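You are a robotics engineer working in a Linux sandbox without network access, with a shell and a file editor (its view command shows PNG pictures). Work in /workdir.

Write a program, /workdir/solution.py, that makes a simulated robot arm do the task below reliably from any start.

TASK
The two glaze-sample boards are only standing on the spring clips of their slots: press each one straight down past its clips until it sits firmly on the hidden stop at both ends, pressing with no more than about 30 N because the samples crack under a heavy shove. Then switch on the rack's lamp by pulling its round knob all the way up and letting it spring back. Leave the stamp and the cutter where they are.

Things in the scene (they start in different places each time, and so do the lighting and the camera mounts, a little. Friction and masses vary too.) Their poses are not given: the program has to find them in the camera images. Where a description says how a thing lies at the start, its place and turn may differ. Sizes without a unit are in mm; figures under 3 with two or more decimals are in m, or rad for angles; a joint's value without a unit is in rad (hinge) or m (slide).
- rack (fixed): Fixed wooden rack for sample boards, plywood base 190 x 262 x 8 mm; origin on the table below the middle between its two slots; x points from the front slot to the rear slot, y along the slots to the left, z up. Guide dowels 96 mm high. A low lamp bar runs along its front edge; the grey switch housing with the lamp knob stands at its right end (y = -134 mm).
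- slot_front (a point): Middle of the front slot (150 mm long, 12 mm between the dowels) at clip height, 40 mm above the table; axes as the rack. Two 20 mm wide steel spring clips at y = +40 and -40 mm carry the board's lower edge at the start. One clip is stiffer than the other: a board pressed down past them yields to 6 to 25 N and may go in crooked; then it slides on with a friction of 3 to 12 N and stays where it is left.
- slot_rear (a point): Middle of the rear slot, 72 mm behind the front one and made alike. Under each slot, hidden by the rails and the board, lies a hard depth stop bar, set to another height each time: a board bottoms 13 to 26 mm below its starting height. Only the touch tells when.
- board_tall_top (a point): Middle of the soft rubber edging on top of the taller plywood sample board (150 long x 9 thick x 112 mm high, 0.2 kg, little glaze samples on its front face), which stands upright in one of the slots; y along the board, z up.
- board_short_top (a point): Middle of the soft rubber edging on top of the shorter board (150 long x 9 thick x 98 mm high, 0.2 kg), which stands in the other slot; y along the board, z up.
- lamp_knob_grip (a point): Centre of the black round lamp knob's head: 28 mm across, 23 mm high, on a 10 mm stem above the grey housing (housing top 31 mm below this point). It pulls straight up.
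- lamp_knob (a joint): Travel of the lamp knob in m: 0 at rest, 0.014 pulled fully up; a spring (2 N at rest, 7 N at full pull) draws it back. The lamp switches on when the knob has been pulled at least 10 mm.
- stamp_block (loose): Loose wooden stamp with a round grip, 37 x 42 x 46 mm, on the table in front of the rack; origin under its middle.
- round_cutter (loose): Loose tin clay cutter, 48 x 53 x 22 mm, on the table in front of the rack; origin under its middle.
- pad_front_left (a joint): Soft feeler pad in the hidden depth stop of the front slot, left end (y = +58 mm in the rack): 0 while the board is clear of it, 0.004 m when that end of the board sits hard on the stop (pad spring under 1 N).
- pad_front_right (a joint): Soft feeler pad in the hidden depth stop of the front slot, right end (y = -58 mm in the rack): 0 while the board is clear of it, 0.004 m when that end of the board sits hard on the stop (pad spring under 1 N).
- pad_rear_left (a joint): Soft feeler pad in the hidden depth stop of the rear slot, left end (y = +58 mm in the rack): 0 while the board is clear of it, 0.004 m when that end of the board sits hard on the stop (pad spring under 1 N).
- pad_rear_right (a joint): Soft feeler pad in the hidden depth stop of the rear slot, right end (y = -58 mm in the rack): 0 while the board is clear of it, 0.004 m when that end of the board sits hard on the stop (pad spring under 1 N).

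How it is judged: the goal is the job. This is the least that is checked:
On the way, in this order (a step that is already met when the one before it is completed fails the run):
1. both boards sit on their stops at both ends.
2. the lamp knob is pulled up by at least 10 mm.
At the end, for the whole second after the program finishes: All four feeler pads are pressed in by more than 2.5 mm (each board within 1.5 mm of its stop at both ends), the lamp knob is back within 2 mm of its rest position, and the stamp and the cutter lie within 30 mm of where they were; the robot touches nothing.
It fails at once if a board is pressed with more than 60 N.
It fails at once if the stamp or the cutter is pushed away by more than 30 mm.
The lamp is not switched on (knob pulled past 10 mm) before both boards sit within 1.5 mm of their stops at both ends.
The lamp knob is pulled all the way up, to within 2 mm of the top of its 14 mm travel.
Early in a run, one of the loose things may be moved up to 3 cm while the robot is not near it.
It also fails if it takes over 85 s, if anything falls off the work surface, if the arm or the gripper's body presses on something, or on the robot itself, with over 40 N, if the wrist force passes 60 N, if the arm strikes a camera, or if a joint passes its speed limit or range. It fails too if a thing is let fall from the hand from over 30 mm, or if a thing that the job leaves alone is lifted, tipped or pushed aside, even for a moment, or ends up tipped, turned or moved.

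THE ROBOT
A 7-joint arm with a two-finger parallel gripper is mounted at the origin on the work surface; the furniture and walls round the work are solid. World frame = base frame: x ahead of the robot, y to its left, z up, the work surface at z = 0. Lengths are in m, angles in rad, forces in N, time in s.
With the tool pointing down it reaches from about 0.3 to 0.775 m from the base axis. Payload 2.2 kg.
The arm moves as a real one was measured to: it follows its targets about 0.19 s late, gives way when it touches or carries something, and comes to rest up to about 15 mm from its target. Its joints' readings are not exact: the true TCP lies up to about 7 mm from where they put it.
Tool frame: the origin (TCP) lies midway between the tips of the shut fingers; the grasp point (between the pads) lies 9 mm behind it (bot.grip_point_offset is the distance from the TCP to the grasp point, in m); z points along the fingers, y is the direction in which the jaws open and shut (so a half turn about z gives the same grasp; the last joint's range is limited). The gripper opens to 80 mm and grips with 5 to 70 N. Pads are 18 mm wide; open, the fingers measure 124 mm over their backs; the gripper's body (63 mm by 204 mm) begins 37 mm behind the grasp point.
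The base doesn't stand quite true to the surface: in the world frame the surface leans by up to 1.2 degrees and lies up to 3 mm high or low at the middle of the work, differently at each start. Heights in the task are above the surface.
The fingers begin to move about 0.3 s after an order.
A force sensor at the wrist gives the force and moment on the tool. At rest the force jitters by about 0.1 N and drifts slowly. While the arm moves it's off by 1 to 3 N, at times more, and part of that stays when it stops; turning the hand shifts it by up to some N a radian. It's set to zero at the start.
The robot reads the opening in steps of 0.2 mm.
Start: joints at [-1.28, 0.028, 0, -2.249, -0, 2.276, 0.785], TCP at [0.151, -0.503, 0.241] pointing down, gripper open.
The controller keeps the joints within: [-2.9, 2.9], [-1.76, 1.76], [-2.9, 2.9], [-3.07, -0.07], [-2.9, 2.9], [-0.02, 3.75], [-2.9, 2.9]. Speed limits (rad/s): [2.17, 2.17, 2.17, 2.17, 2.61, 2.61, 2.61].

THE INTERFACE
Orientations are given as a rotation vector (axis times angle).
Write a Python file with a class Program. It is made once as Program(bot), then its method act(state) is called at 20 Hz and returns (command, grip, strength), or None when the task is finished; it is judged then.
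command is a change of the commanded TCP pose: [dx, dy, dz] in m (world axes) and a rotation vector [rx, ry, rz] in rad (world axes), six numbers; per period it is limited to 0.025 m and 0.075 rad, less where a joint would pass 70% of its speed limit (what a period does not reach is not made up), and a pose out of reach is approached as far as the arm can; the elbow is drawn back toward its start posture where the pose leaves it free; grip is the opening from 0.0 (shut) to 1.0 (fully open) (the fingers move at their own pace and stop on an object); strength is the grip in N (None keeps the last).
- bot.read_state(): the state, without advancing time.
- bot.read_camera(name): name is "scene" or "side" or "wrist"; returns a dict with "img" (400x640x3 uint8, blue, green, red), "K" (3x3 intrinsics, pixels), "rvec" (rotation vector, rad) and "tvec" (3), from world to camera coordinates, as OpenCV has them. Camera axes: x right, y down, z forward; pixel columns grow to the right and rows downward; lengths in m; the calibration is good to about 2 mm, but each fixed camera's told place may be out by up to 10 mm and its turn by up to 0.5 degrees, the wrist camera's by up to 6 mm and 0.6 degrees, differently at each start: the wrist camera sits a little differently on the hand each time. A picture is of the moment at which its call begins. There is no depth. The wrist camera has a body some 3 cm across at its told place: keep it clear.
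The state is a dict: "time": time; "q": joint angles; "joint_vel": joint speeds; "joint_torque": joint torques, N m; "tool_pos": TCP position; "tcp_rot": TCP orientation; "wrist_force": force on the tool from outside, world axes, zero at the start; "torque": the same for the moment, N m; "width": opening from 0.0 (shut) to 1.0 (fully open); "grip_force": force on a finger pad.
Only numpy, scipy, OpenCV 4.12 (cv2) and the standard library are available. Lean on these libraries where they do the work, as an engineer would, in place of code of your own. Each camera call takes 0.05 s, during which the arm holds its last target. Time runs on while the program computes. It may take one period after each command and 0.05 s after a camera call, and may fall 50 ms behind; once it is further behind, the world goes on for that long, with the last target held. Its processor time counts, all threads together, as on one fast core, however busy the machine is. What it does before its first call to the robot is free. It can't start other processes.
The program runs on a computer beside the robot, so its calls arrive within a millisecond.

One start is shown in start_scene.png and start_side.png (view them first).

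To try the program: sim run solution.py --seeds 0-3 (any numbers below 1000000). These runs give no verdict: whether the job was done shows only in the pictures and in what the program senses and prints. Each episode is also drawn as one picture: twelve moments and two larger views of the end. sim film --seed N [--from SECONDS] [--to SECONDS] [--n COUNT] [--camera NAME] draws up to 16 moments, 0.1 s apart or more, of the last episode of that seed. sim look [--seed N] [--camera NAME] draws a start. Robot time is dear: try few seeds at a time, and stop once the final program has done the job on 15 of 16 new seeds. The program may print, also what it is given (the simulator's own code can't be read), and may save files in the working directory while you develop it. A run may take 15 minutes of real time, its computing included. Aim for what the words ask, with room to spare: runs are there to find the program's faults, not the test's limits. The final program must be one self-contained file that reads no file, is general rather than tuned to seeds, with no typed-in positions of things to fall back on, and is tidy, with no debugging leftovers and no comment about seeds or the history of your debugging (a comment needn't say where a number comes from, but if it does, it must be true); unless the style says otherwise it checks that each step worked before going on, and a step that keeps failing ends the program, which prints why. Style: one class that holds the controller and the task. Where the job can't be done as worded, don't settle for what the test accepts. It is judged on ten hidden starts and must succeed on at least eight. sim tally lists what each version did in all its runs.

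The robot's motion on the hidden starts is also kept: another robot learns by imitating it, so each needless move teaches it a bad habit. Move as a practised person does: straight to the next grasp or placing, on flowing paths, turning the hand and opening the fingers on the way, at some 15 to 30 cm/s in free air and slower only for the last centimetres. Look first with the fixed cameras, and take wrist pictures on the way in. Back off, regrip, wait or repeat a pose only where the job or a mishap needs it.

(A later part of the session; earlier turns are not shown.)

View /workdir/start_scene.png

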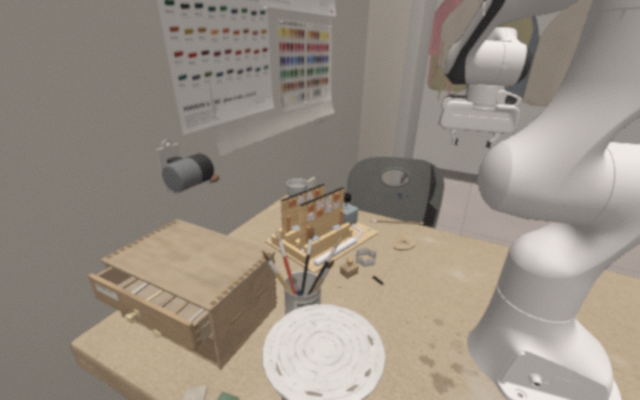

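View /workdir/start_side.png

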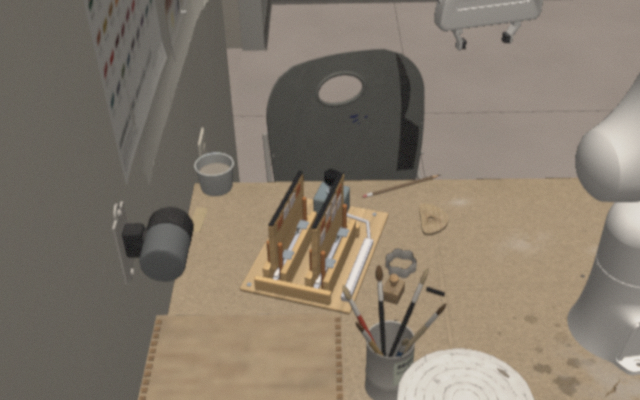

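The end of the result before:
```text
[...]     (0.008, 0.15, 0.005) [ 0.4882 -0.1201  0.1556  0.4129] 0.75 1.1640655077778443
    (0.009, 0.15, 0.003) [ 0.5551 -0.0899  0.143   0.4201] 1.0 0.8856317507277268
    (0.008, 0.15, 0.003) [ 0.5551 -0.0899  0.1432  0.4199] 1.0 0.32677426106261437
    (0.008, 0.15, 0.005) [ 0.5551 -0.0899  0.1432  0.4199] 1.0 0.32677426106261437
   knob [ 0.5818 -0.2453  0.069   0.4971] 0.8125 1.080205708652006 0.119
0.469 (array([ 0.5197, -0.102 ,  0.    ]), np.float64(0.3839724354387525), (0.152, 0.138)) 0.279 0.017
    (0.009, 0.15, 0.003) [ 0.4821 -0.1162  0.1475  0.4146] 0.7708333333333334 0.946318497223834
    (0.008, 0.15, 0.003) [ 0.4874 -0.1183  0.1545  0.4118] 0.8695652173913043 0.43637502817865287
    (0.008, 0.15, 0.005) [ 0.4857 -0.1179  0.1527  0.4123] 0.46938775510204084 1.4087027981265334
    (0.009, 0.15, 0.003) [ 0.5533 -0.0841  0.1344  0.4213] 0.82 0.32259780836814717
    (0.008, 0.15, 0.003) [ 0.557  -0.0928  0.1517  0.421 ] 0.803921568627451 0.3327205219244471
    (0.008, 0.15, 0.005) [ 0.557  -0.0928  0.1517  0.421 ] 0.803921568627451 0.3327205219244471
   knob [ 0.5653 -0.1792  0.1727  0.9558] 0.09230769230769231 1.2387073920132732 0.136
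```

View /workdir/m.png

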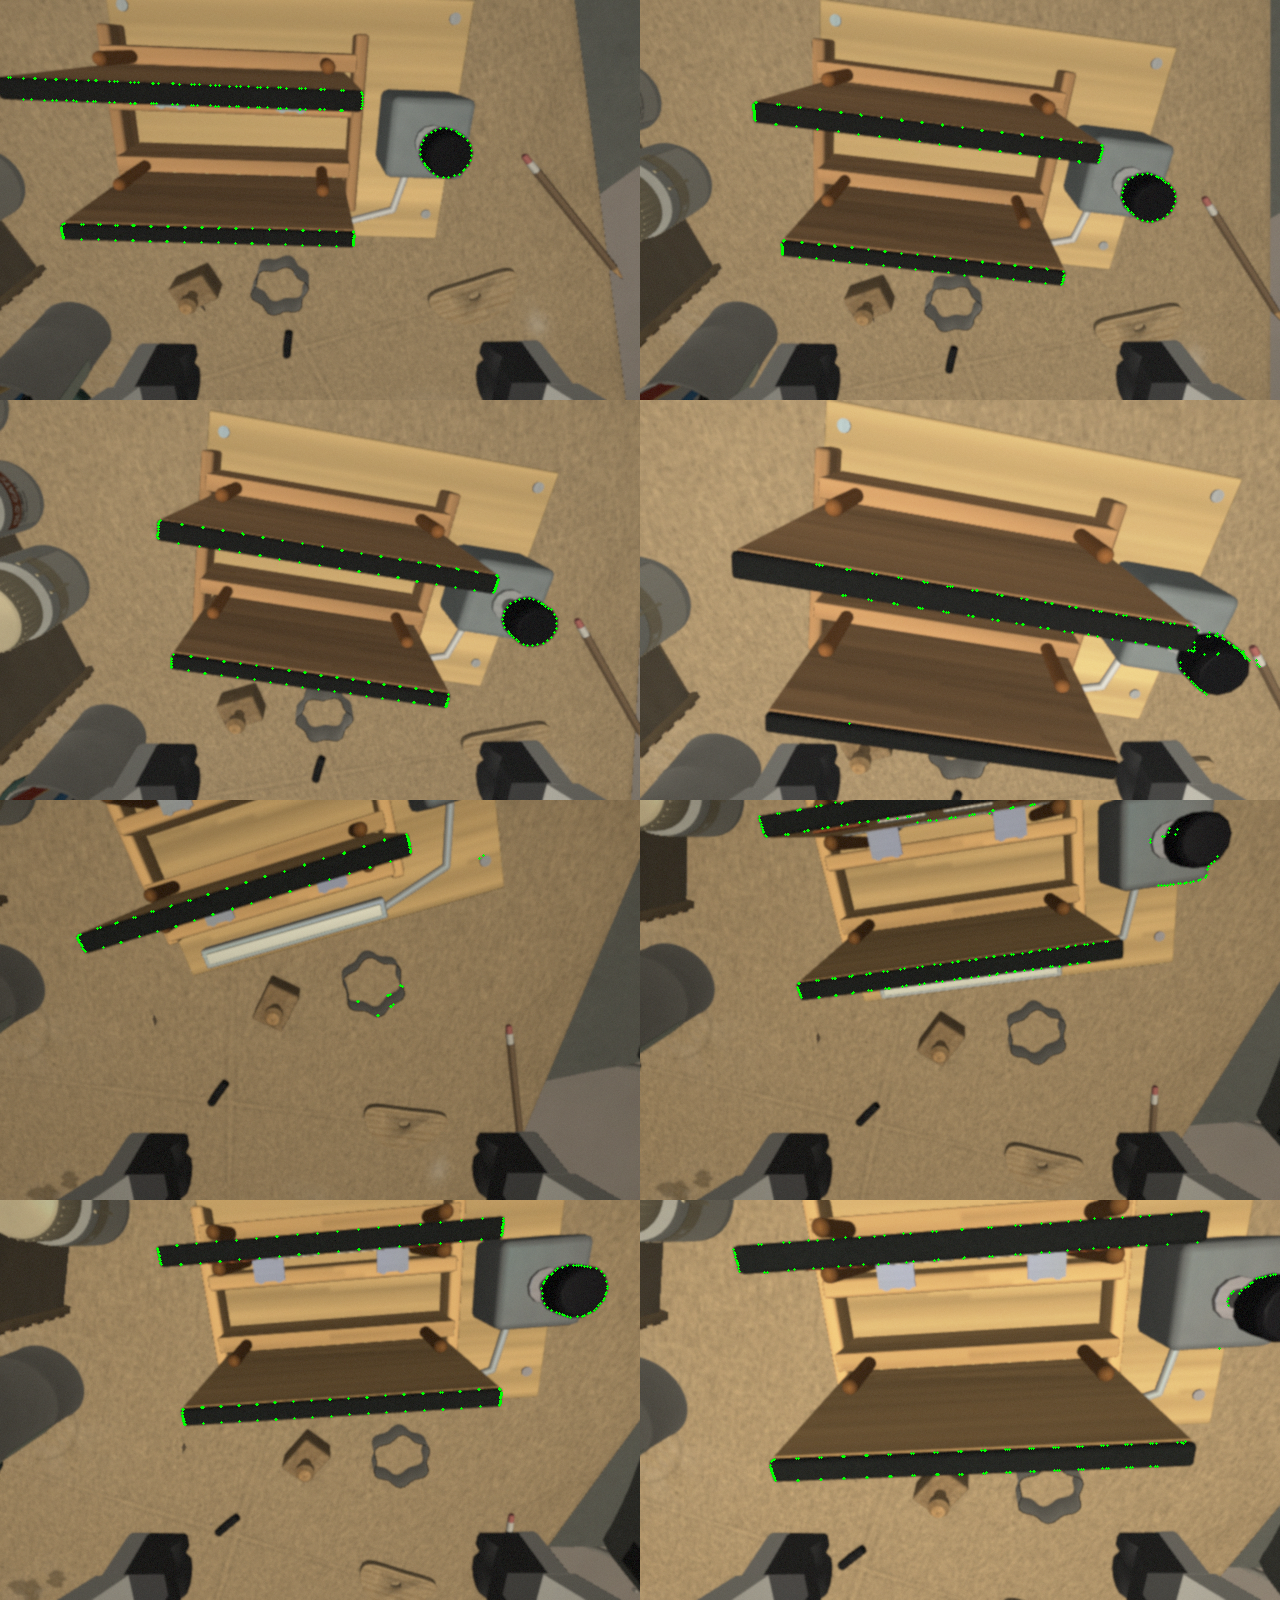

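```bash
cd /workdir; cat > ex2.py <<'E'
import numpy as np, pickle, cv2
from scipy.spatial.transform import Rotation as Rot
TAB={0.4449:(0,0.4875,-0.139,-0.395,.148),0.4252:(3,0.519,-0.106,0.415,.155)}
def down(y): return Rot.from_euler('z',y)*Rot.from_euler('x',np.pi)
class Program:
    def __init__(s,bot):
        s.bot=bot; s.g=s.run(); s.log=[]; s.pics=[]; s.tag=''
    def act(s,st):
        s.st=st
        r=next(s.g,None)
        if r is None: pickle.dump((s.log,s.pics),open('data/e2_%d.pkl'%s.seed,'wb'))
        else: s.log.append((st,s.p.copy(),s.R.as_rotvec(),s.tag))
        return r
    def go(s,p,R,T,pic=0,grip=1.):
        p0,R0=s.p.copy(),s.R; t0=s.st['time']; dr=(R*R0.inv()).as_rotvec(); i=0
        while True:
            u=min(1,(s.st['time']+.05-t0)/T); w=u*u*(3-2*u)
            pn=p0+(p-p0)*w; Rn=Rot.from_rotvec(dr*w)*R0
            c=np.r_[pn-s.p,(Rn*s.R.inv()).as_rotvec()]; s.p,s.R=pn,Rn
            yield c,grip,None
            if u>=1: break
    def snap(s):
        st=s.bot.read_state(); s.pics.append((st,s.bot.read_camera('wrist')))
    def servo(s,p,R,dz,k=0.08):
        e=k*(p-s.st['tool_pos']); e[2]=dz
        r=k*(R*Rot.from_rotvec(s.st['tcp_rot']).inv()).as_rotvec()
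        s.p=s.p+e; s.R=Rot.from_rotvec(r)*s.R
        return np.r_[e,r],1.,None
    def run(s):
        c=s.bot.read_camera('side'); R=cv2.Rodrigues(np.array(c['rvec']))[0]; x=(-R.T@np.ravel(c['tvec']))[0]
        s.seed,x,y,a,h=TAB[min(TAB,key=lambda k:abs(k-x))]
        s.p=np.array(s.st['tool_pos']); s.R=Rot.from_rotvec(s.st['tcp_rot']); s.snap()
        ex=np.array([np.cos(a),np.sin(a),0]); ey=np.array([-ex[1],ex[0],0]); o=np.array([x,y,0])
        f=o-.036*ex
        for p,b,T in ((f+[0,0,.29],a-1.4,2.5),(f+[0,0,.29],a,1.7),(f+[0,0,.29],a+1.4,1.7),(o-.134*ey+[0,0,.2],a,2),(o-.134*ey+[0,0,.2],a-1,1.4),(f+[0,0,.22],a,1.6),(f+[0,0,h+.02],a,.8)):
            yield from s.go(p,down(b),T)
            yield from s.go(p,down(b),.5)
            s.snap()
        s.tag='press'
        for i in range(15): yield s.servo(f,down(a),0)
        s.snap(); f0=s.st['wrist_force'][2]
        for i in range(200):
            F=s.st['wrist_force'][2]-f0
            yield s.servo(f,down(a),-np.clip((27-F)*0.0001,-.001,.001))
            if i>60 and F>26 and s.st['tool_pos'][2]<h-.012: break
        for i in range(10): yield s.servo(f,down(a),0)
        s.snap()
        yield from s.go(s.p*[1,1,0]+[0,0,.2],s.R,1.2)
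        yield from s.go(s.p,s.R,.5)
        s.snap()
E
sim run ex2.py --seeds 0;sim run ex2.py --seeds 3; cat > v2.py <<'E'
import pickle,cv2,numpy as np
from scipy.spatial.transform import Rotation as Rot
np.set_printoptions(precision=1,suppress=True,linewidth=200)
ims=[]
for sd,a in ((0,-.395),(3,.415)):
    log,pics=pickle.load(open(f'data/e2_{sd}.pkl','rb'))
    ims+=[cv2.resize(p[1]['img'],None,fx=.7,fy=.7) for p in pics[1:]]
    A=Rot.from_euler('z',a).as_matrix(); D=Rot.from_euler('z',a)*Rot.from_euler('x',np.pi)
    for st,p,r,tag in log[::2]:
        if tag: print('%.2f'%st['time'],p@A*1000,st['tool_pos']@A*1000,np.degrees((Rot.from_rotvec(st['tcp_rot'])*D.inv()).as_rotvec()@A),np.degrees((Rot.from_rotvec(r)*D.inv()).as_rotvec()@A),st['wrist_force']@A,st['torque']@A*100)
cv2.imwrite('m.png',np.vstack([np.hstack(ims[i*4:i*4+4]) for i in range(5)]))
E
python3 v2.py
```

View /workdir/m.png

```text
seed 0: ran (22.91 s, 0.16 s of it while the program computed)
  peaks (forces smoothed over 0.04 s; joint_speed as a share of its limit): {'wrist_N': 20.02, 'joint_speed': 0.46}
seed 0 drawn, picture: /workdir/pics/film_27_0.png
1 run
seed 3: ran (24.7 s)
  peaks (forces smoothed over 0.04 s; joint_speed as a share of its limit): {'wrist_N': 27.58, 'joint_speed': 0.46}
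seed 3 drawn, picture: /workdir/pics/film_28_3.png
1 run
15.35 [467.9  59.2 168. ] [464.7  59.7 167. ] [ 0.3  1.  -0.8] [-0.1 -0.2  0.1] [-0.6 -0.4  0.2] [1.  1.5 1.1]
15.45 [468.3  59.2 168. ] [464.8  59.7 167. ] [ 0.3  0.9 -0.8] [-0.1 -0.3  0.3] [-0.5 -0.2  0.2] [ 1.2  2.6 -0.6]
15.55 [468.7  59.1 168. ] [465.2  59.8 167.2] [ 0.3  0.8 -0.8] [-0.2 -0.4  0.4] [-0.5 -0.7 -0.1] [ 1.5  1.3 -0.1]
15.65 [469.  59. 168.] [465.7  59.8 167.4] [ 0.3  0.7 -0.7] [-0.2 -0.6  0.5] [-0.1 -0.5 -0.1] [ 1.4 -0.   1.9]
15.75 [469.2  59.  168. ] [466.2  59.7 167.6] [ 0.2  0.5 -0.6] [-0.2 -0.7  0.6] [-0.2 -0.2 -0.1] [ 1.7  0.  -0.4]
15.85 [469.4  58.9 168. ] [466.6  59.7 167.7] [ 0.2  0.4 -0.5] [-0.3 -0.7  0.7] [-0.6 -0.2 -0.1] [ 0.3  2.5 -0.3]
15.95 [469.5  58.8 168. ] [467.   59.7 167.9] [ 0.1  0.3 -0.4] [-0.3 -0.8  0.8] [-0.7 -0.  -0.1] [1.4 2.4 1.6]
16.05 [469.5  58.8 167. ] [467.3  59.6 168. ] [ 0.1  0.2 -0.4] [-0.3 -0.8  0.8] [-0.6 -0.3 -0.1] [0.7 1.7 1.3]
16.20 [469.5  58.7 165. ] [467.6  59.6 168.1] [ 0.1  0.2 -0.3] [-0.3 -0.9  0.9] [-0.6 -0.3 -0.2] [0.5 3.6 0.4]
16.30 [469.5  58.7 163. ] [467.8  59.5 168. ] [ 0.1  0.1 -0.2] [-0.3 -0.9  0.9] [-0.5 -0.3  0. ] [0.7 1.2 0.2]
16.40 [469.4  58.7 161. ] [467.7  59.5 167.3] [ 0.1  0.  -0.2] [-0.4 -0.9  0.9] [-0.9 -0.6  0.2] [0.2 3.5 0.5]
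16.50 [469.4  58.6 159. ] [467.5  59.4 165.7] [ 0.  -0.  -0.2] [-0.4 -0.9  1. ] [-0.5 -0.1  0.1] [ 3.2  4.6 -0.7]
16.60 [469.4  58.6 157. ] [467.3  59.3 163.6] [ 0.  -0.  -0.1] [-0.4 -0.9  1. ] [-0.6 -0.4  0.1] [ 3.2  4.  -0.1]
16.70 [469.5  58.6 155. ] [467.2  59.3 161.4] [ 0.  -0.  -0.1] [-0.4 -0.9  1. ] [-0.9 -0.2 -0. ] [1.6 2.9 1. ]
16.80 [469.5  58.6 153. ] [467.2  59.3 159.3] [ 0.  -0.  -0.1] [-0.4 -0.9  1. ] [-0.4 -0.1  0. ] [2.5 1.2 1.1]
16.90 [469.5  58.6 151. ] [467.2  59.3 157.2] [ 0. -0. -0.] [-0.4 -0.9  1. ] [-0.  -0.1  0.2] [ 2.9  2.4 -1. ]
17.00 [469.6  58.6 149. ] [467.3  59.3 155.2] [ 0. -0. -0.] [-0.4 -0.9  1. ] [-0.4 -0.5  0.1] [0.7 1.6 1.6]
17.10 [469.6  58.6 147. ] [467.4  59.3 153.3] [ 0. -0. -0.] [-0.4 -0.9  1. ] [-0.3 -0.1  0.5] [1.7 1.6 0.5]
17.20 [469.6  58.6 145. ] [467.4  59.3 151.3] [ 0. -0. -0.] [-0.4 -0.9  1. ] [-0.3 -0.4 -0. ] [1.5 3.3 0.5]
17.30 [469.6  58.6 143. ] [467.5  59.3 149.3] [ 0. -0. -0.] [-0.4 -0.9  1. ] [-0.8 -0.4  0. ] [ 1.4  3.2 -0.7]
17.40 [469.6  58.6 141. ] [467.5  59.3 147.3] [ 0. -0.  0.] [-0.4 -0.9  1. ] [-0.6 -0.5 -0. ] [1.7 2.8 1.4]
17.50 [469.5  58.6 139. ] [468.3  59.4 146.7] [ 0.  -0.2  0. ] [-0.4 -0.8  1. ] [-0.8 -0.5  2. ] [12.5  7.5  0.7]
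17.60 [469.3  58.6 137. ] [468.8  59.4 146.7] [ 0.1 -0.3  0. ] [-0.4 -0.8  1. ] [-1.  -0.6  3.1] [ 6.  10.   2.1]
17.70 [469.   58.6 135. ] [469.3  59.4 146.6] [ 0.1 -0.5  0. ] [-0.4 -0.7  1. ] [-1.2 -0.7  4.5] [ 4.8 12.6  1.3]
17.80 [468.7  58.6 133. ] [469.8  59.4 146.6] [ 0.1 -0.6  0. ] [-0.4 -0.6  1. ] [-1.4 -0.4  6.3] [ 3.8 17.2  1.9]
17.90 [468.3  58.6 131. ] [469.9  59.4 146.5] [ 0.1 -0.6  0. ] [-0.4 -0.5  1. ] [-2.  -0.5  7.4] [ 3.3 29.  -0. ]
18.00 [467.9  58.5 129. ] [469.9  59.4 146.5] [ 0.1 -0.7  0. ] [-0.4 -0.4  1. ] [-2.3 -0.5  8.9] [ 1.5 37.   0.9]
18.10 [467.5  58.5 127. ] [469.9  59.4 146.4] [ 0.1 -0.7  0. ] [-0.5 -0.3  1. ] [-2.6 -0.6 10.3] [ 2.9 43.9  0.1]
18.20 [467.1  58.5 125. ] [470.   59.4 146.4] [ 0.1 -0.7  0. ] [-0.5 -0.2  1. ] [-2.9 -0.7 11.5] [-0.7 50.9 -1.5]
18.30 [466.7  58.5 123. ] [470.   59.4 146.3] [ 0.1 -0.7  0. ] [-0.5 -0.1  1. ] [-3.  -0.7 12.9] [-2.  56.1 -1.4]
18.40 [466.3  58.5 121. ] [470.   59.4 146.3] [ 0.1 -0.8  0. ] [-0.5  0.   1. ] [-3.3 -0.8 14.2] [-2.2 63.4  0.6]
18.50 [465.9  58.5 119. ] [470.   59.4 146.2] [ 0.1 -0.8  0. ] [-0.5  0.2  1. ] [-3.6 -1.  15.4] [-3.2 68.1  1. ]
18.60 [465.5  58.5 117. ] [470.   59.4 146.2] [ 0.1 -0.8  0. ] [-0.5  0.3  1. ] [-4.  -0.9 16.7] [-3.6 71.5 -0.9]
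18.70 [465.   58.4 115.1] [470.   59.4 146.2] [ 0.1 -0.8  0. ] [-0.5  0.4  1. ] [-3.8 -0.9 17.5] [-5.  72.7 -0.7]
18.80 [464.6  58.4 113.4] [470.1  59.4 146.1] [ 0.1 -0.9  0. ] [-0.5  0.6  1. ] [-4.  -0.8 18.7] [-0.6 74.6  1.5]
18.90 [464.2  58.4 111.8] [470.3  59.3 146. ] [ 0.1 -0.9  0. ] [-0.6  0.7  1. ] [-3.9 -1.1 19.3] [ 4.5 73.8  2.4]
19.00 [463.8  58.4 109.8] [469.2  59.5 143.4] [ 0.1 -0.7  0. ] [-0.6  0.8  1. ] [-0.6 -0.9  7.8] [10.5  9.6 -5.1]
19.10 [464.   58.4 107.8] [465.6  59.5 133. ] [0.  0.1 0.1] [-0.6  0.8  1. ] [ 2.4 -0.6  4.2] [  5.  -79.2  -3.3]
19.20 [464.   58.3 108.8] [468.6  59.5 128.3] [ 0.1 -0.4  0.1] [-0.6  0.9  1. ] [-2.6 -0.2 13.7] [36.6 54.1  5.9]
19.30 [463.8  58.3 108.8] [468.6  59.5 128.3] [ 0.1 -0.4  0.1] [-0.6  0.9  1. ] [-2.6 -0.7 13.7] [22.3 42.3  5.2]
19.40 [463.6  58.3 108.8] [468.6  59.5 128.3] [ 0.1 -0.4  0.1] [-0.6  1.   1. ] [-2.6 -0.8 13.8] [22.5 43.3  3.8]
19.50 [463.4  58.3 108.8] [468.6  59.5 128.3] [ 0.1 -0.4  0.1] [-0.6  1.   1. ] [-2.6 -0.7 13.8] [23.5 42.8  2.2]
19.60 [463.2  58.2 108.8] [468.6  59.5 128.3] [ 0.1 -0.4  0.1] [-0.6  1.1  1. ] [-2.5 -0.6 13.9] [26.6 43.1  3.2]
19.70 [463.1  58.2 109.3] [468.6  59.5 128.3] [ 0.1 -0.4  0.1] [-0.6  1.1  0.9] [-2.5 -0.6 13.6] [26.2 42.2  3.7]
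19.85 [463.1  58.2 115.6] [468.6  59.5 128.3] [ 0.1 -0.4  0.1] [-0.6  1.1  0.9] [-2.6 -0.6 13.8] [27.9 43.9  2.5]
19.95 [463.1  58.2 123.1] [468.7  59.5 128.3] [ 0.1 -0.4  0.1] [-0.6  1.1  0.9] [-2.4 -0.7 13.1] [26.9 39.5  1.6]
20.05 [463.1  58.2 132.5] [468.7  59.5 128.4] [ 0.1 -0.4  0.1] [-0.6  1.1  0.9] [-1.9 -0.6  8.9] [25.  28.7  2. ]
20.15 [463.1  58.2 143.1] [468.3  59.5 128.6] [ 0.1 -0.3  0.1] [-0.6  1.1  0.9] [-0.7 -0.5  4.7] [24.9  9.   4.4]
20.25 [463.1  58.2 154.4] [466.5  59.4 129. ] [-0.   0.2  0.1] [-0.6  1.1  0.9] [-0.6 -0.4 -0.5] [1.  2.2 0.7]
20.35 [463.1  58.2 165.7] [464.7  59.2 131.7] [-0.1  0.7  0.1] [-0.6  1.1  0.9] [-0.8 -0.5 -1. ] [2.1 2.  0.7]
20.45 [463.1  58.2 176.4] [464.7  59.3 139.3] [-0.2  1.   0.1] [-0.6  1.1  0.9] [-1.1 -0.1 -0.9] [1.9 0.6 0.6]
20.55 [463.1  58.2 185.8] [465.5  59.3 150.5] [-0.2  1.   0.1] [-0.6  1.1  0.9] [-0.5 -0.6 -0.5] [ 2.3 -1.8  1.2]
20.65 [463.1  58.2 193.2] [466.1  59.3 162.9] [-0.2  0.9  0.1] [-0.6  1.1  0.9] [ 0.  -0.6 -0.3] [ 1.5 -1.7 -0.7]
20.75 [463.1  58.2 198.2] [466.1  59.2 174.3] [-0.3  0.8  0.1] [-0.6  1.1  0.9] [-1.2 -0.7 -0.5] [0.5 2.1 1.6]
20.85 [463.1  58.2 200. ] [465.8  59.1 183.6] [-0.3  0.7  0.1] [-0.6  1.1  0.9] [-0.2 -0.5  0.7] [1.5 0.5 0.7]
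20.95 [463.1  58.2 200. ] [465.3  59.1 190.1] [-0.3  0.6  0.1] [-0.6  1.1  0.9] [-0.7 -0.7  0.4] [3.5 2.2 0.7]
21.05 [463.1  58.2 200. ] [465.   59.  193.5] [-0.3  0.6  0.2] [-0.6  1.1  0.9] [-0.7 -0.4  0.2] [ 3.   2.7 -0.1]
21.15 [463.1  58.2 200. ] [464.8  59.  194.3] [-0.3  0.5  0.2] [-0.6  1.1  0.9] [-0.5 -0.2  0.1] [ 2.2  0.7 -1.2]
21.25 [463.1  58.2 200. ] [464.7  59.  194.3] [-0.3  0.6  0.2] [-0.6  1.1  0.9] [-0.5 -0.3 -0.1] [ 3.1  1.9 -0.5]
21.35 [463.1  58.2 200. ] [464.7  58.9 194.3] [-0.3  0.6  0.1] [-0.6  1.1  0.9] [-0.5 -0.3 -0.1] [ 2.3  1.1 -0.3]
15.35 [ 396.5 -306.4  175. ] [ 394.3 -305.1  174.3] [ 1.1  0.2 -1. ] [-0.2 -0.   0.2] [-0.3 -0.  -0.2] [-0.9  2.5 -2.4]
15.45 [ 396.8 -306.6  175. ] [ 394.4 -305.2  174.4] [ 1.1  0.2 -1. ] [-0.4 -0.1  0.3] [-0.5  0.  -0.1] [-0.2  2.5 -0.1]
15.55 [ 397.1 -306.8  175. ] [ 394.7 -305.4  174.5] [ 1.   0.2 -0.9] [-0.5 -0.1  0.5] [-0.1 -0.1 -0.4] [-0.3  2.4 -0.3]
15.65 [ 397.2 -306.9  175. ] [ 395.2 -305.6  174.7] [ 0.8  0.1 -0.7] [-0.7 -0.1  0.6] [0.2 0.  0. ] [ 1.4  1.6 -1.7]
15.75 [ 397.4 -306.9  175. ] [ 395.6 -305.8  174.9] [ 0.7  0.1 -0.6] [-0.8 -0.1  0.7] [-0.1 -0.2 -0.1] [-1.1  0.9  0.2]
15.85 [ 397.4 -307.   175. ] [ 396. -306.  175.] [ 0.5  0.1 -0.4] [-0.9 -0.2  0.8] [-0.2 -0.1 -0.3] [1.  1.2 0.6]
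15.95 [ 397.4 -307.   175. ] [ 396.3 -306.1  175.2] [ 0.4  0.1 -0.3] [-0.9 -0.2  0.8] [-0.1 -0.1 -0.1] [ 0.2  1.  -0.2]
16.05 [ 397.3 -307.   174. ] [ 396.6 -306.2  175.3] [ 0.3  0.  -0.2] [-1.  -0.2  0.8] [-0.3 -0.1 -0.4] [ 0.6  2.9 -0.7]
16.20 [ 397.3 -307.   172. ] [ 396.8 -306.3  175.3] [ 0.2  0.  -0.1] [-1.  -0.2  0.9] [-0.3 -0.1 -0.1] [ 1.4  1.6 -0.7]
16.30 [ 397.2 -307.   170. ] [ 396.8 -306.3  175.1] [ 0.2 -0.  -0. ] [-1.1 -0.2  0.9] [-0.2 -0.2  0.2] [2.3 2.2 0.7]
16.40 [ 397.1 -307.   168. ] [ 396.5 -306.1  174.2] [ 0.1 -0.  -0. ] [-1.1 -0.2  0.9] [-0.7 -0.1 -0. ] [ 2.8  1.2 -0.5]
16.50 [ 397.1 -307.1  166. ] [ 396.1 -305.8  172.6] [ 0.1 -0.1  0. ] [-1.1 -0.2  0.9] [-0.5 -0.  -0.1] [2.2 2.1 1.4]
16.60 [ 397.1 -307.2  164. ] [ 395.9 -305.6  170.6] [ 0.  -0.1  0.1] [-1.1 -0.1  0.9] [-0.4  0.4 -0.2] [3.4 4.  0.2]
16.70 [ 397.2 -307.3  162. ] [ 395.9 -305.6  168.4] [ 0.  -0.1  0.1] [-1.1 -0.1  0.8] [-0.6 -0.2  0.2] [3.1 3.2 0.3]
16.80 [ 397.2 -307.4  160. ] [ 395.9 -305.6  166.3] [ 0.  -0.   0.1] [-1.1 -0.1  0.8] [-0.1  0.  -0.5] [ 2.8  2.6 -1. ]
16.90 [ 397.3 -307.5  158. ] [ 396.  -305.7  164.3] [ 0.  -0.   0.1] [-1.1 -0.1  0.8] [-0.2  0.3 -0.3] [ 1.6  0.7 -0. ]
17.00 [ 397.3 -307.6  156. ] [ 396.1 -305.7  162.3] [ 0.  -0.   0.1] [-1.1 -0.1  0.8] [-0.2  0.  -0.1] [2.7 1.1 0.5]
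17.10 [ 397.3 -307.7  154. ] [ 396.2 -305.8  160.3] [ 0.  -0.   0.1] [-1.1 -0.1  0.8] [0.  0.2 0.1] [3.2 0.7 1.5]
17.20 [ 397.3 -307.7  152. ] [ 396.3 -305.9  158.3] [ 0.  -0.   0.1] [-1.1 -0.1  0.7] [ 0.2  0.1 -0.1] [ 0.9  0.9 -0.3]
17.30 [ 397.2 -307.8  150. ] [ 396.6 -306.3  156.7] [-0.  -0.1  0.2] [-1.1 -0.1  0.7] [-0.   0.2  2.6] [-3.7 -0.4  0.6]
17.40 [ 397.1 -307.7  148. ] [ 397.3 -306.4  156.7] [-0.1 -0.2  0.2] [-1.1 -0.1  0.7] [-0.4  0.7  2.2] [ 1.3  3.7 -0.6]
17.50 [ 396.9 -307.7  146. ] [ 397.8 -306.5  156.5] [-0.2 -0.3  0.2] [-1.1 -0.   0.7] [-0.4  0.7  3.3] [ 0.5  3.9 -0.2]
17.60 [ 396.5 -307.6  144. ] [ 398.4 -306.8  156.3] [-0.3 -0.4  0.3] [-1.   0.1  0.6] [-0.1  0.8  4.4] [-6.4  1.6  0.4]
17.70 [ 396.2 -307.5  142. ] [ 398.4 -307.1  155.6] [-0.4 -0.5  0.3] [-1.   0.1  0.6] [ 0.1 -0.5  4.5] [-34.7   6.    0.3]
17.80 [ 395.8 -307.3  140. ] [ 398.3 -307.4  155.3] [-0.4 -0.5  0.2] [-0.9  0.2  0.5] [-0.4  0.7  7. ] [45.8  8.1  6. ]
17.90 [ 395.5 -307.1  138. ] [ 398.3 -307.4  155.2] [-0.4 -0.5  0.2] [-0.9  0.3  0.5] [-0.5  0.8  8.1] [50.9 10.3  4.7]
18.00 [ 395.2 -306.9  136. ] [ 398.3 -307.4  155.2] [-0.4 -0.5  0.2] [-0.8  0.4  0.5] [-0.3  0.9  9.2] [50.8  7.7  6.8]
18.10 [ 394.8 -306.8  134. ] [ 398.3 -307.4  155.1] [-0.4 -0.5  0.2] [-0.7  0.4  0.4] [-0.5  1.1 10.3] [55.3  6.9  4.9]
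18.20 [ 394.5 -306.6  132. ] [ 398.3 -307.4  154.8] [-0.4 -0.5  0.3] [-0.7  0.5  0.4] [-0.3  0.4  9.6] [37.8  8.1  4.3]
18.30 [ 394.2 -306.4  130. ] [ 397.7 -307.5  152.4] [-0.3 -0.4  0.2] [-0.6  0.6  0.3] [ 0.2 -0.   5.6] [-3.8  9.4 17.6]
18.40 [ 394.2 -306.2  128. ] [ 395.6 -307.1  146. ] [-0.1 -0.1  0.1] [-0.6  0.6  0.3] [-0.5 -0.4  1.8] [-13.6  -1.5   4.8]
18.50 [ 394.4 -306.1  126. ] [ 395.1 -306.8  139. ] [0.  0.  0.1] [-0.6  0.6  0.3] [ 1.9 -0.8  2.9] [-15.5 -29.1   1.9]
18.60 [ 394.5 -306.1  124. ] [ 396.6 -306.3  137.4] [-0.1 -0.1  0.2] [-0.6  0.6  0.3] [ 0.8 -0.1  4.5] [-28.  -15.1   4.1]
18.70 [ 394.3 -306.1  122. ] [ 397.2 -306.2  137.3] [-0.2 -0.2  0.3] [-0.6  0.6  0.2] [0.2 1.1 6. ] [-9.5 -9.6  1. ]
18.80 [ 394.2 -306.1  120. ] [ 397.2 -306.2  137.3] [-0.2 -0.2  0.3] [-0.5  0.7  0.2] [-0.4  1.4  7.4] [-6.2  6.9 -1.2]
18.90 [ 394.  -306.1  118. ] [ 397.2 -306.3  137.2] [-0.2 -0.2  0.3] [-0.5  0.7  0.1] [-0.9  1.8  8.8] [ 0.7 14.5 -2.8]
19.00 [ 393.8 -306.1  116. ] [ 397.3 -306.3  137.1] [-0.2 -0.2  0.3] [-0.5  0.8  0.1] [-1.2  2.3 10.2] [ 7.1 23.5 -3.4]
19.10 [ 393.6 -306.1  114. ] [ 397.3 -306.3  137.1] [-0.2 -0.3  0.3] [-0.4  0.8  0. ] [-1.5  2.6 11.6] [16.2 29.2 -3.6]
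19.20 [ 393.5 -306.1  112. ] [ 397.4 -306.3  137. ] [-0.2 -0.3  0.3] [-0.4  0.8 -0. ] [-1.6  2.8 12.6] [27.  31.5 -6.1]
19.30 [ 393.3 -306.1  110. ] [ 397.5 -306.2  137. ] [-0.3 -0.3  0.3] [-0.4  0.9 -0. ] [-1.6  3.1 13.9] [32.7 30.9 -6.7]
19.40 [ 393.  -306.1  108. ] [ 397.7 -306.2  136.9] [-0.3 -0.4  0.3] [-0.3  1.  -0.1] [-1.9  3.2 14.9] [35.8 33.8 -7.1]
19.50 [ 392.8 -306.2  106. ] [ 398.  -306.1  136.8] [-0.3 -0.4  0.3] [-0.3  1.  -0.1] [-2.   3.5 16.2] [39.3 37.8 -4.2]
19.60 [ 392.4 -306.2  104.1] [ 398.3 -306.   136.7] [-0.4 -0.5  0.3] [-0.2  1.1 -0.2] [-2.1  3.9 17.4] [41.8 40.  -2.7]
19.70 [ 392.1 -306.2  102.5] [ 398.7 -306.   136.6] [-0.4 -0.5  0.3] [-0.1  1.2 -0.2] [-1.9  4.2 18.6] [45.7 42.3 -3.4]
19.80 [ 391.6 -306.3  101.1] [ 398.8 -306.   136.6] [-0.4 -0.6  0.3] [-0.1  1.3 -0.3] [-2.4  4.6 19.7] [49.5 48.8 -1.1]
19.90 [ 391.2 -306.3   99.8] [ 398.8 -306.   136.6] [-0.4 -0.6  0.3] [-0.   1.4 -0.3] [-2.5  4.9 20.7] [54.3 48.7  0.2]
20.00 [ 390.8 -306.4   98.8] [ 398.8 -306.   136.5] [-0.4 -0.6  0.3] [ 0.1  1.4 -0.4] [-2.5  5.2 21.6] [58.3 48.   2.5]
20.10 [ 390.4 -306.4   97.8] [ 398.7 -306.   136.5] [-0.4 -0.5  0.3] [ 0.1  1.5 -0.4] [-2.3  5.  22.1] [55.9 47.8  2.8]
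20.20 [ 390.  -306.5   97. ] [ 398.7 -306.   136.5] [-0.4 -0.5  0.3] [ 0.2  1.6 -0.4] [-2.3  5.4 22.5] [59.4 47.6  4.1]
20.30 [ 389.6 -306.5   96.3] [ 398.7 -306.   136.5] [-0.4 -0.5  0.2] [ 0.3  1.7 -0.5] [-2.4  5.5 23.2] [61.8 48.5  4.2]
20.40 [ 389.2 -306.6   95.6] [ 398.7 -306.   136.5] [-0.4 -0.5  0.2] [ 0.3  1.8 -0.5] [-2.4  5.8 23.6] [65.3 47.7  4.6]
20.50 [ 388.8 -306.6   95.1] [ 398.7 -306.   136.4] [-0.4 -0.5  0.2] [ 0.4  1.9 -0.5] [-2.5  5.9 24.1] [69.3 47.7  5.9]
20.60 [ 388.4 -306.7   94.7] [ 398.7 -306.   136.4] [-0.4 -0.5  0.2] [ 0.5  2.  -0.6] [-2.5  6.  24.6] [75.2 49.1  6.6]
20.70 [ 388.  -306.7   94.3] [ 398.7 -306.   136.4] [-0.4 -0.5  0.2] [ 0.5  2.1 -0.6] [-2.5  6.2 25. ] [77.3 47.8  6.8]
20.80 [ 387.6 -306.8   94. ] [ 398.7 -306.   136.4] [-0.4 -0.5  0.2] [ 0.6  2.1 -0.7] [-2.4  6.5 25. ] [78.7 48.7  8.5]
20.90 [ 387.2 -306.8   93.7] [ 398.7 -306.   136.4] [-0.4 -0.5  0.2] [ 0.7  2.2 -0.7] [-2.3  6.3 25.1] [75.5 45.9  9.8]
21.00 [ 386.8 -306.9   93.5] [ 398.7 -306.   136.4] [-0.4 -0.5  0.2] [ 0.7  2.3 -0.7] [-2.2  6.6 25.6] [80.8 43.8 11.8]
21.10 [ 386.4 -306.9   93.3] [ 398.7 -306.   136.4] [-0.4 -0.5  0.2] [ 0.8  2.4 -0.8] [-2.2  6.7 25.8] [82.7 44.6  9.5]
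21.20 [ 386.  -306.9   93.3] [ 398.7 -306.   136.4] [-0.4 -0.5  0.2] [ 0.9  2.5 -0.8] [-2.1  6.8 25.9] [86.4 45.3 11.7]
21.30 [ 385.6 -307.    93.3] [ 398.7 -306.   136.4] [-0.4 -0.5  0.2] [ 1.   2.6 -0.8] [-2.2  6.9 26. ] [87.9 43.5 11. ]
21.40 [ 385.2 -307.    93.3] [ 398.7 -306.   136.4] [-0.4 -0.5  0.2] [ 1.   2.7 -0.9] [-2.2  7.  26.2] [91.  43.6 11.9]
21.50 [ 384.8 -307.1   93.3] [ 398.7 -306.   136.4] [-0.4 -0.5  0.2] [ 1.1  2.7 -0.9] [-2.1  7.2 26.2] [93.2 39.6 13.4]
21.60 [ 384.4 -307.1   93.3] [ 398.7 -306.   136.4] [-0.4 -0.5  0.2] [ 1.2  2.8 -0.9] [-2.1  7.4 26.3] [97.9 40.8 13.5]
21.75 [ 384.4 -307.1   97.9] [ 398.6 -306.   136.4] [-0.4 -0.5  0.2] [ 1.2  2.8 -0.9] [-2.   7.5 26.5] [100.7  40.3  15.4]
21.85 [ 384.4 -307.1  105.3] [ 398.6 -306.   136.4] [-0.4 -0.5  0.2] [ 1.2  2.8 -0.9] [-2.   7.4 26.4] [101.3  39.6  15.5]
21.95 [ 384.4 -307.1  115.2] [ 398.6 -306.   136.4] [-0.4 -0.5  0.2] [ 1.2  2.8 -0.9] [-1.4  6.7 24.2] [80.8 24.  13.6]
22.05 [ 384.4 -307.1  127.1] [ 398.3 -306.1  136.6] [-0.4 -0.5  0.2] [ 1.2  2.8 -0.9] [ 0.3  4.7 18. ] [23.3 -4.2  6.1]
22.15 [ 384.4 -307.1  140. ] [ 396.7 -306.6  137. ] [-0.2 -0.1 -0. ] [ 1.2  2.8 -0.9] [ 0.5  2.9 11.7] [ 18.7 -16.9   2.5]
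22.25 [ 384.4 -307.1  153.3] [ 394.6 -306.8  137.6] [ 0.2  0.4 -0.2] [ 1.2  2.8 -0.9] [2.6 0.7 3.4] [ -6.6 -63.5  13.9]
22.35 [ 384.4 -307.1  166.2] [ 392.4 -306.9  138.5] [ 0.7  1.1 -0.3] [ 1.2  2.8 -0.9] [ 0.1  0.9 -0.1] [-1.  -8.1 -0. ]
22.45 [ 384.4 -307.1  178.1] [ 388.8 -307.1  141.7] [ 1.2  1.8 -0.6] [ 1.2  2.8 -0.9] [-0.8 -0.  -0.7] [0.1 0.2 0. ]
22.55 [ 384.4 -307.1  188. ] [ 387.6 -307.8  150.4] [ 1.5  2.2 -0.7] [ 1.2  2.8 -0.9] [-0.1 -0.5 -0.5] [-1.5 -2.2  0.1]
22.65 [ 384.4 -307.1  195.4] [ 387.9 -308.2  162.7] [ 1.5  2.2 -0.7] [ 1.2  2.8 -0.9] [ 0.4 -0.   0.7] [-2.9 -5.  -0.2]
22.75 [ 384.4 -307.1  199.5] [ 388.1 -308.5  175.5] [ 1.4  2.1 -0.7] [ 1.2  2.8 -0.9] [ 1.  -0.2  0.1] [-3.3 -4.8  0.1]
22.85 [ 384.4 -307.1  200. ] [ 387.9 -308.4  185.9] [ 1.3  2.  -0.7] [ 1.2  2.8 -0.9] [ 0.2 -0.3  0. ] [-3.4 -2.8  1.8]
22.95 [ 384.4 -307.1  200. ] [ 387.5 -308.   192.5] [ 1.2  1.9 -0.7] [ 1.2  2.8 -0.9] [-0.2 -0.2  0.9] [-0.9 -3.   1.1]
23.05 [ 384.4 -307.1  200. ] [ 387.2 -307.9  195.1] [ 1.2  1.9 -0.7] [ 1.2  2.8 -0.9] [-0.1 -0.2  0. ] [-0.2 -3.2 -1.1]
23.15 [ 384.4 -307.1  200. ] [ 387.1 -307.8  195.2] [ 1.2  1.9 -0.7] [ 1.2  2.8 -0.9] [ 0.  -0.1 -0.3] [-0.1 -1.8 -0.4]
23.25 [ 384.4 -307.1  200. ] [ 387.1 -307.7  195.2] [ 1.2  1.9 -0.7] [ 1.2  2.8 -0.9] [ 0.1  0.  -0.5] [-1.1 -3.7  1.1]
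```

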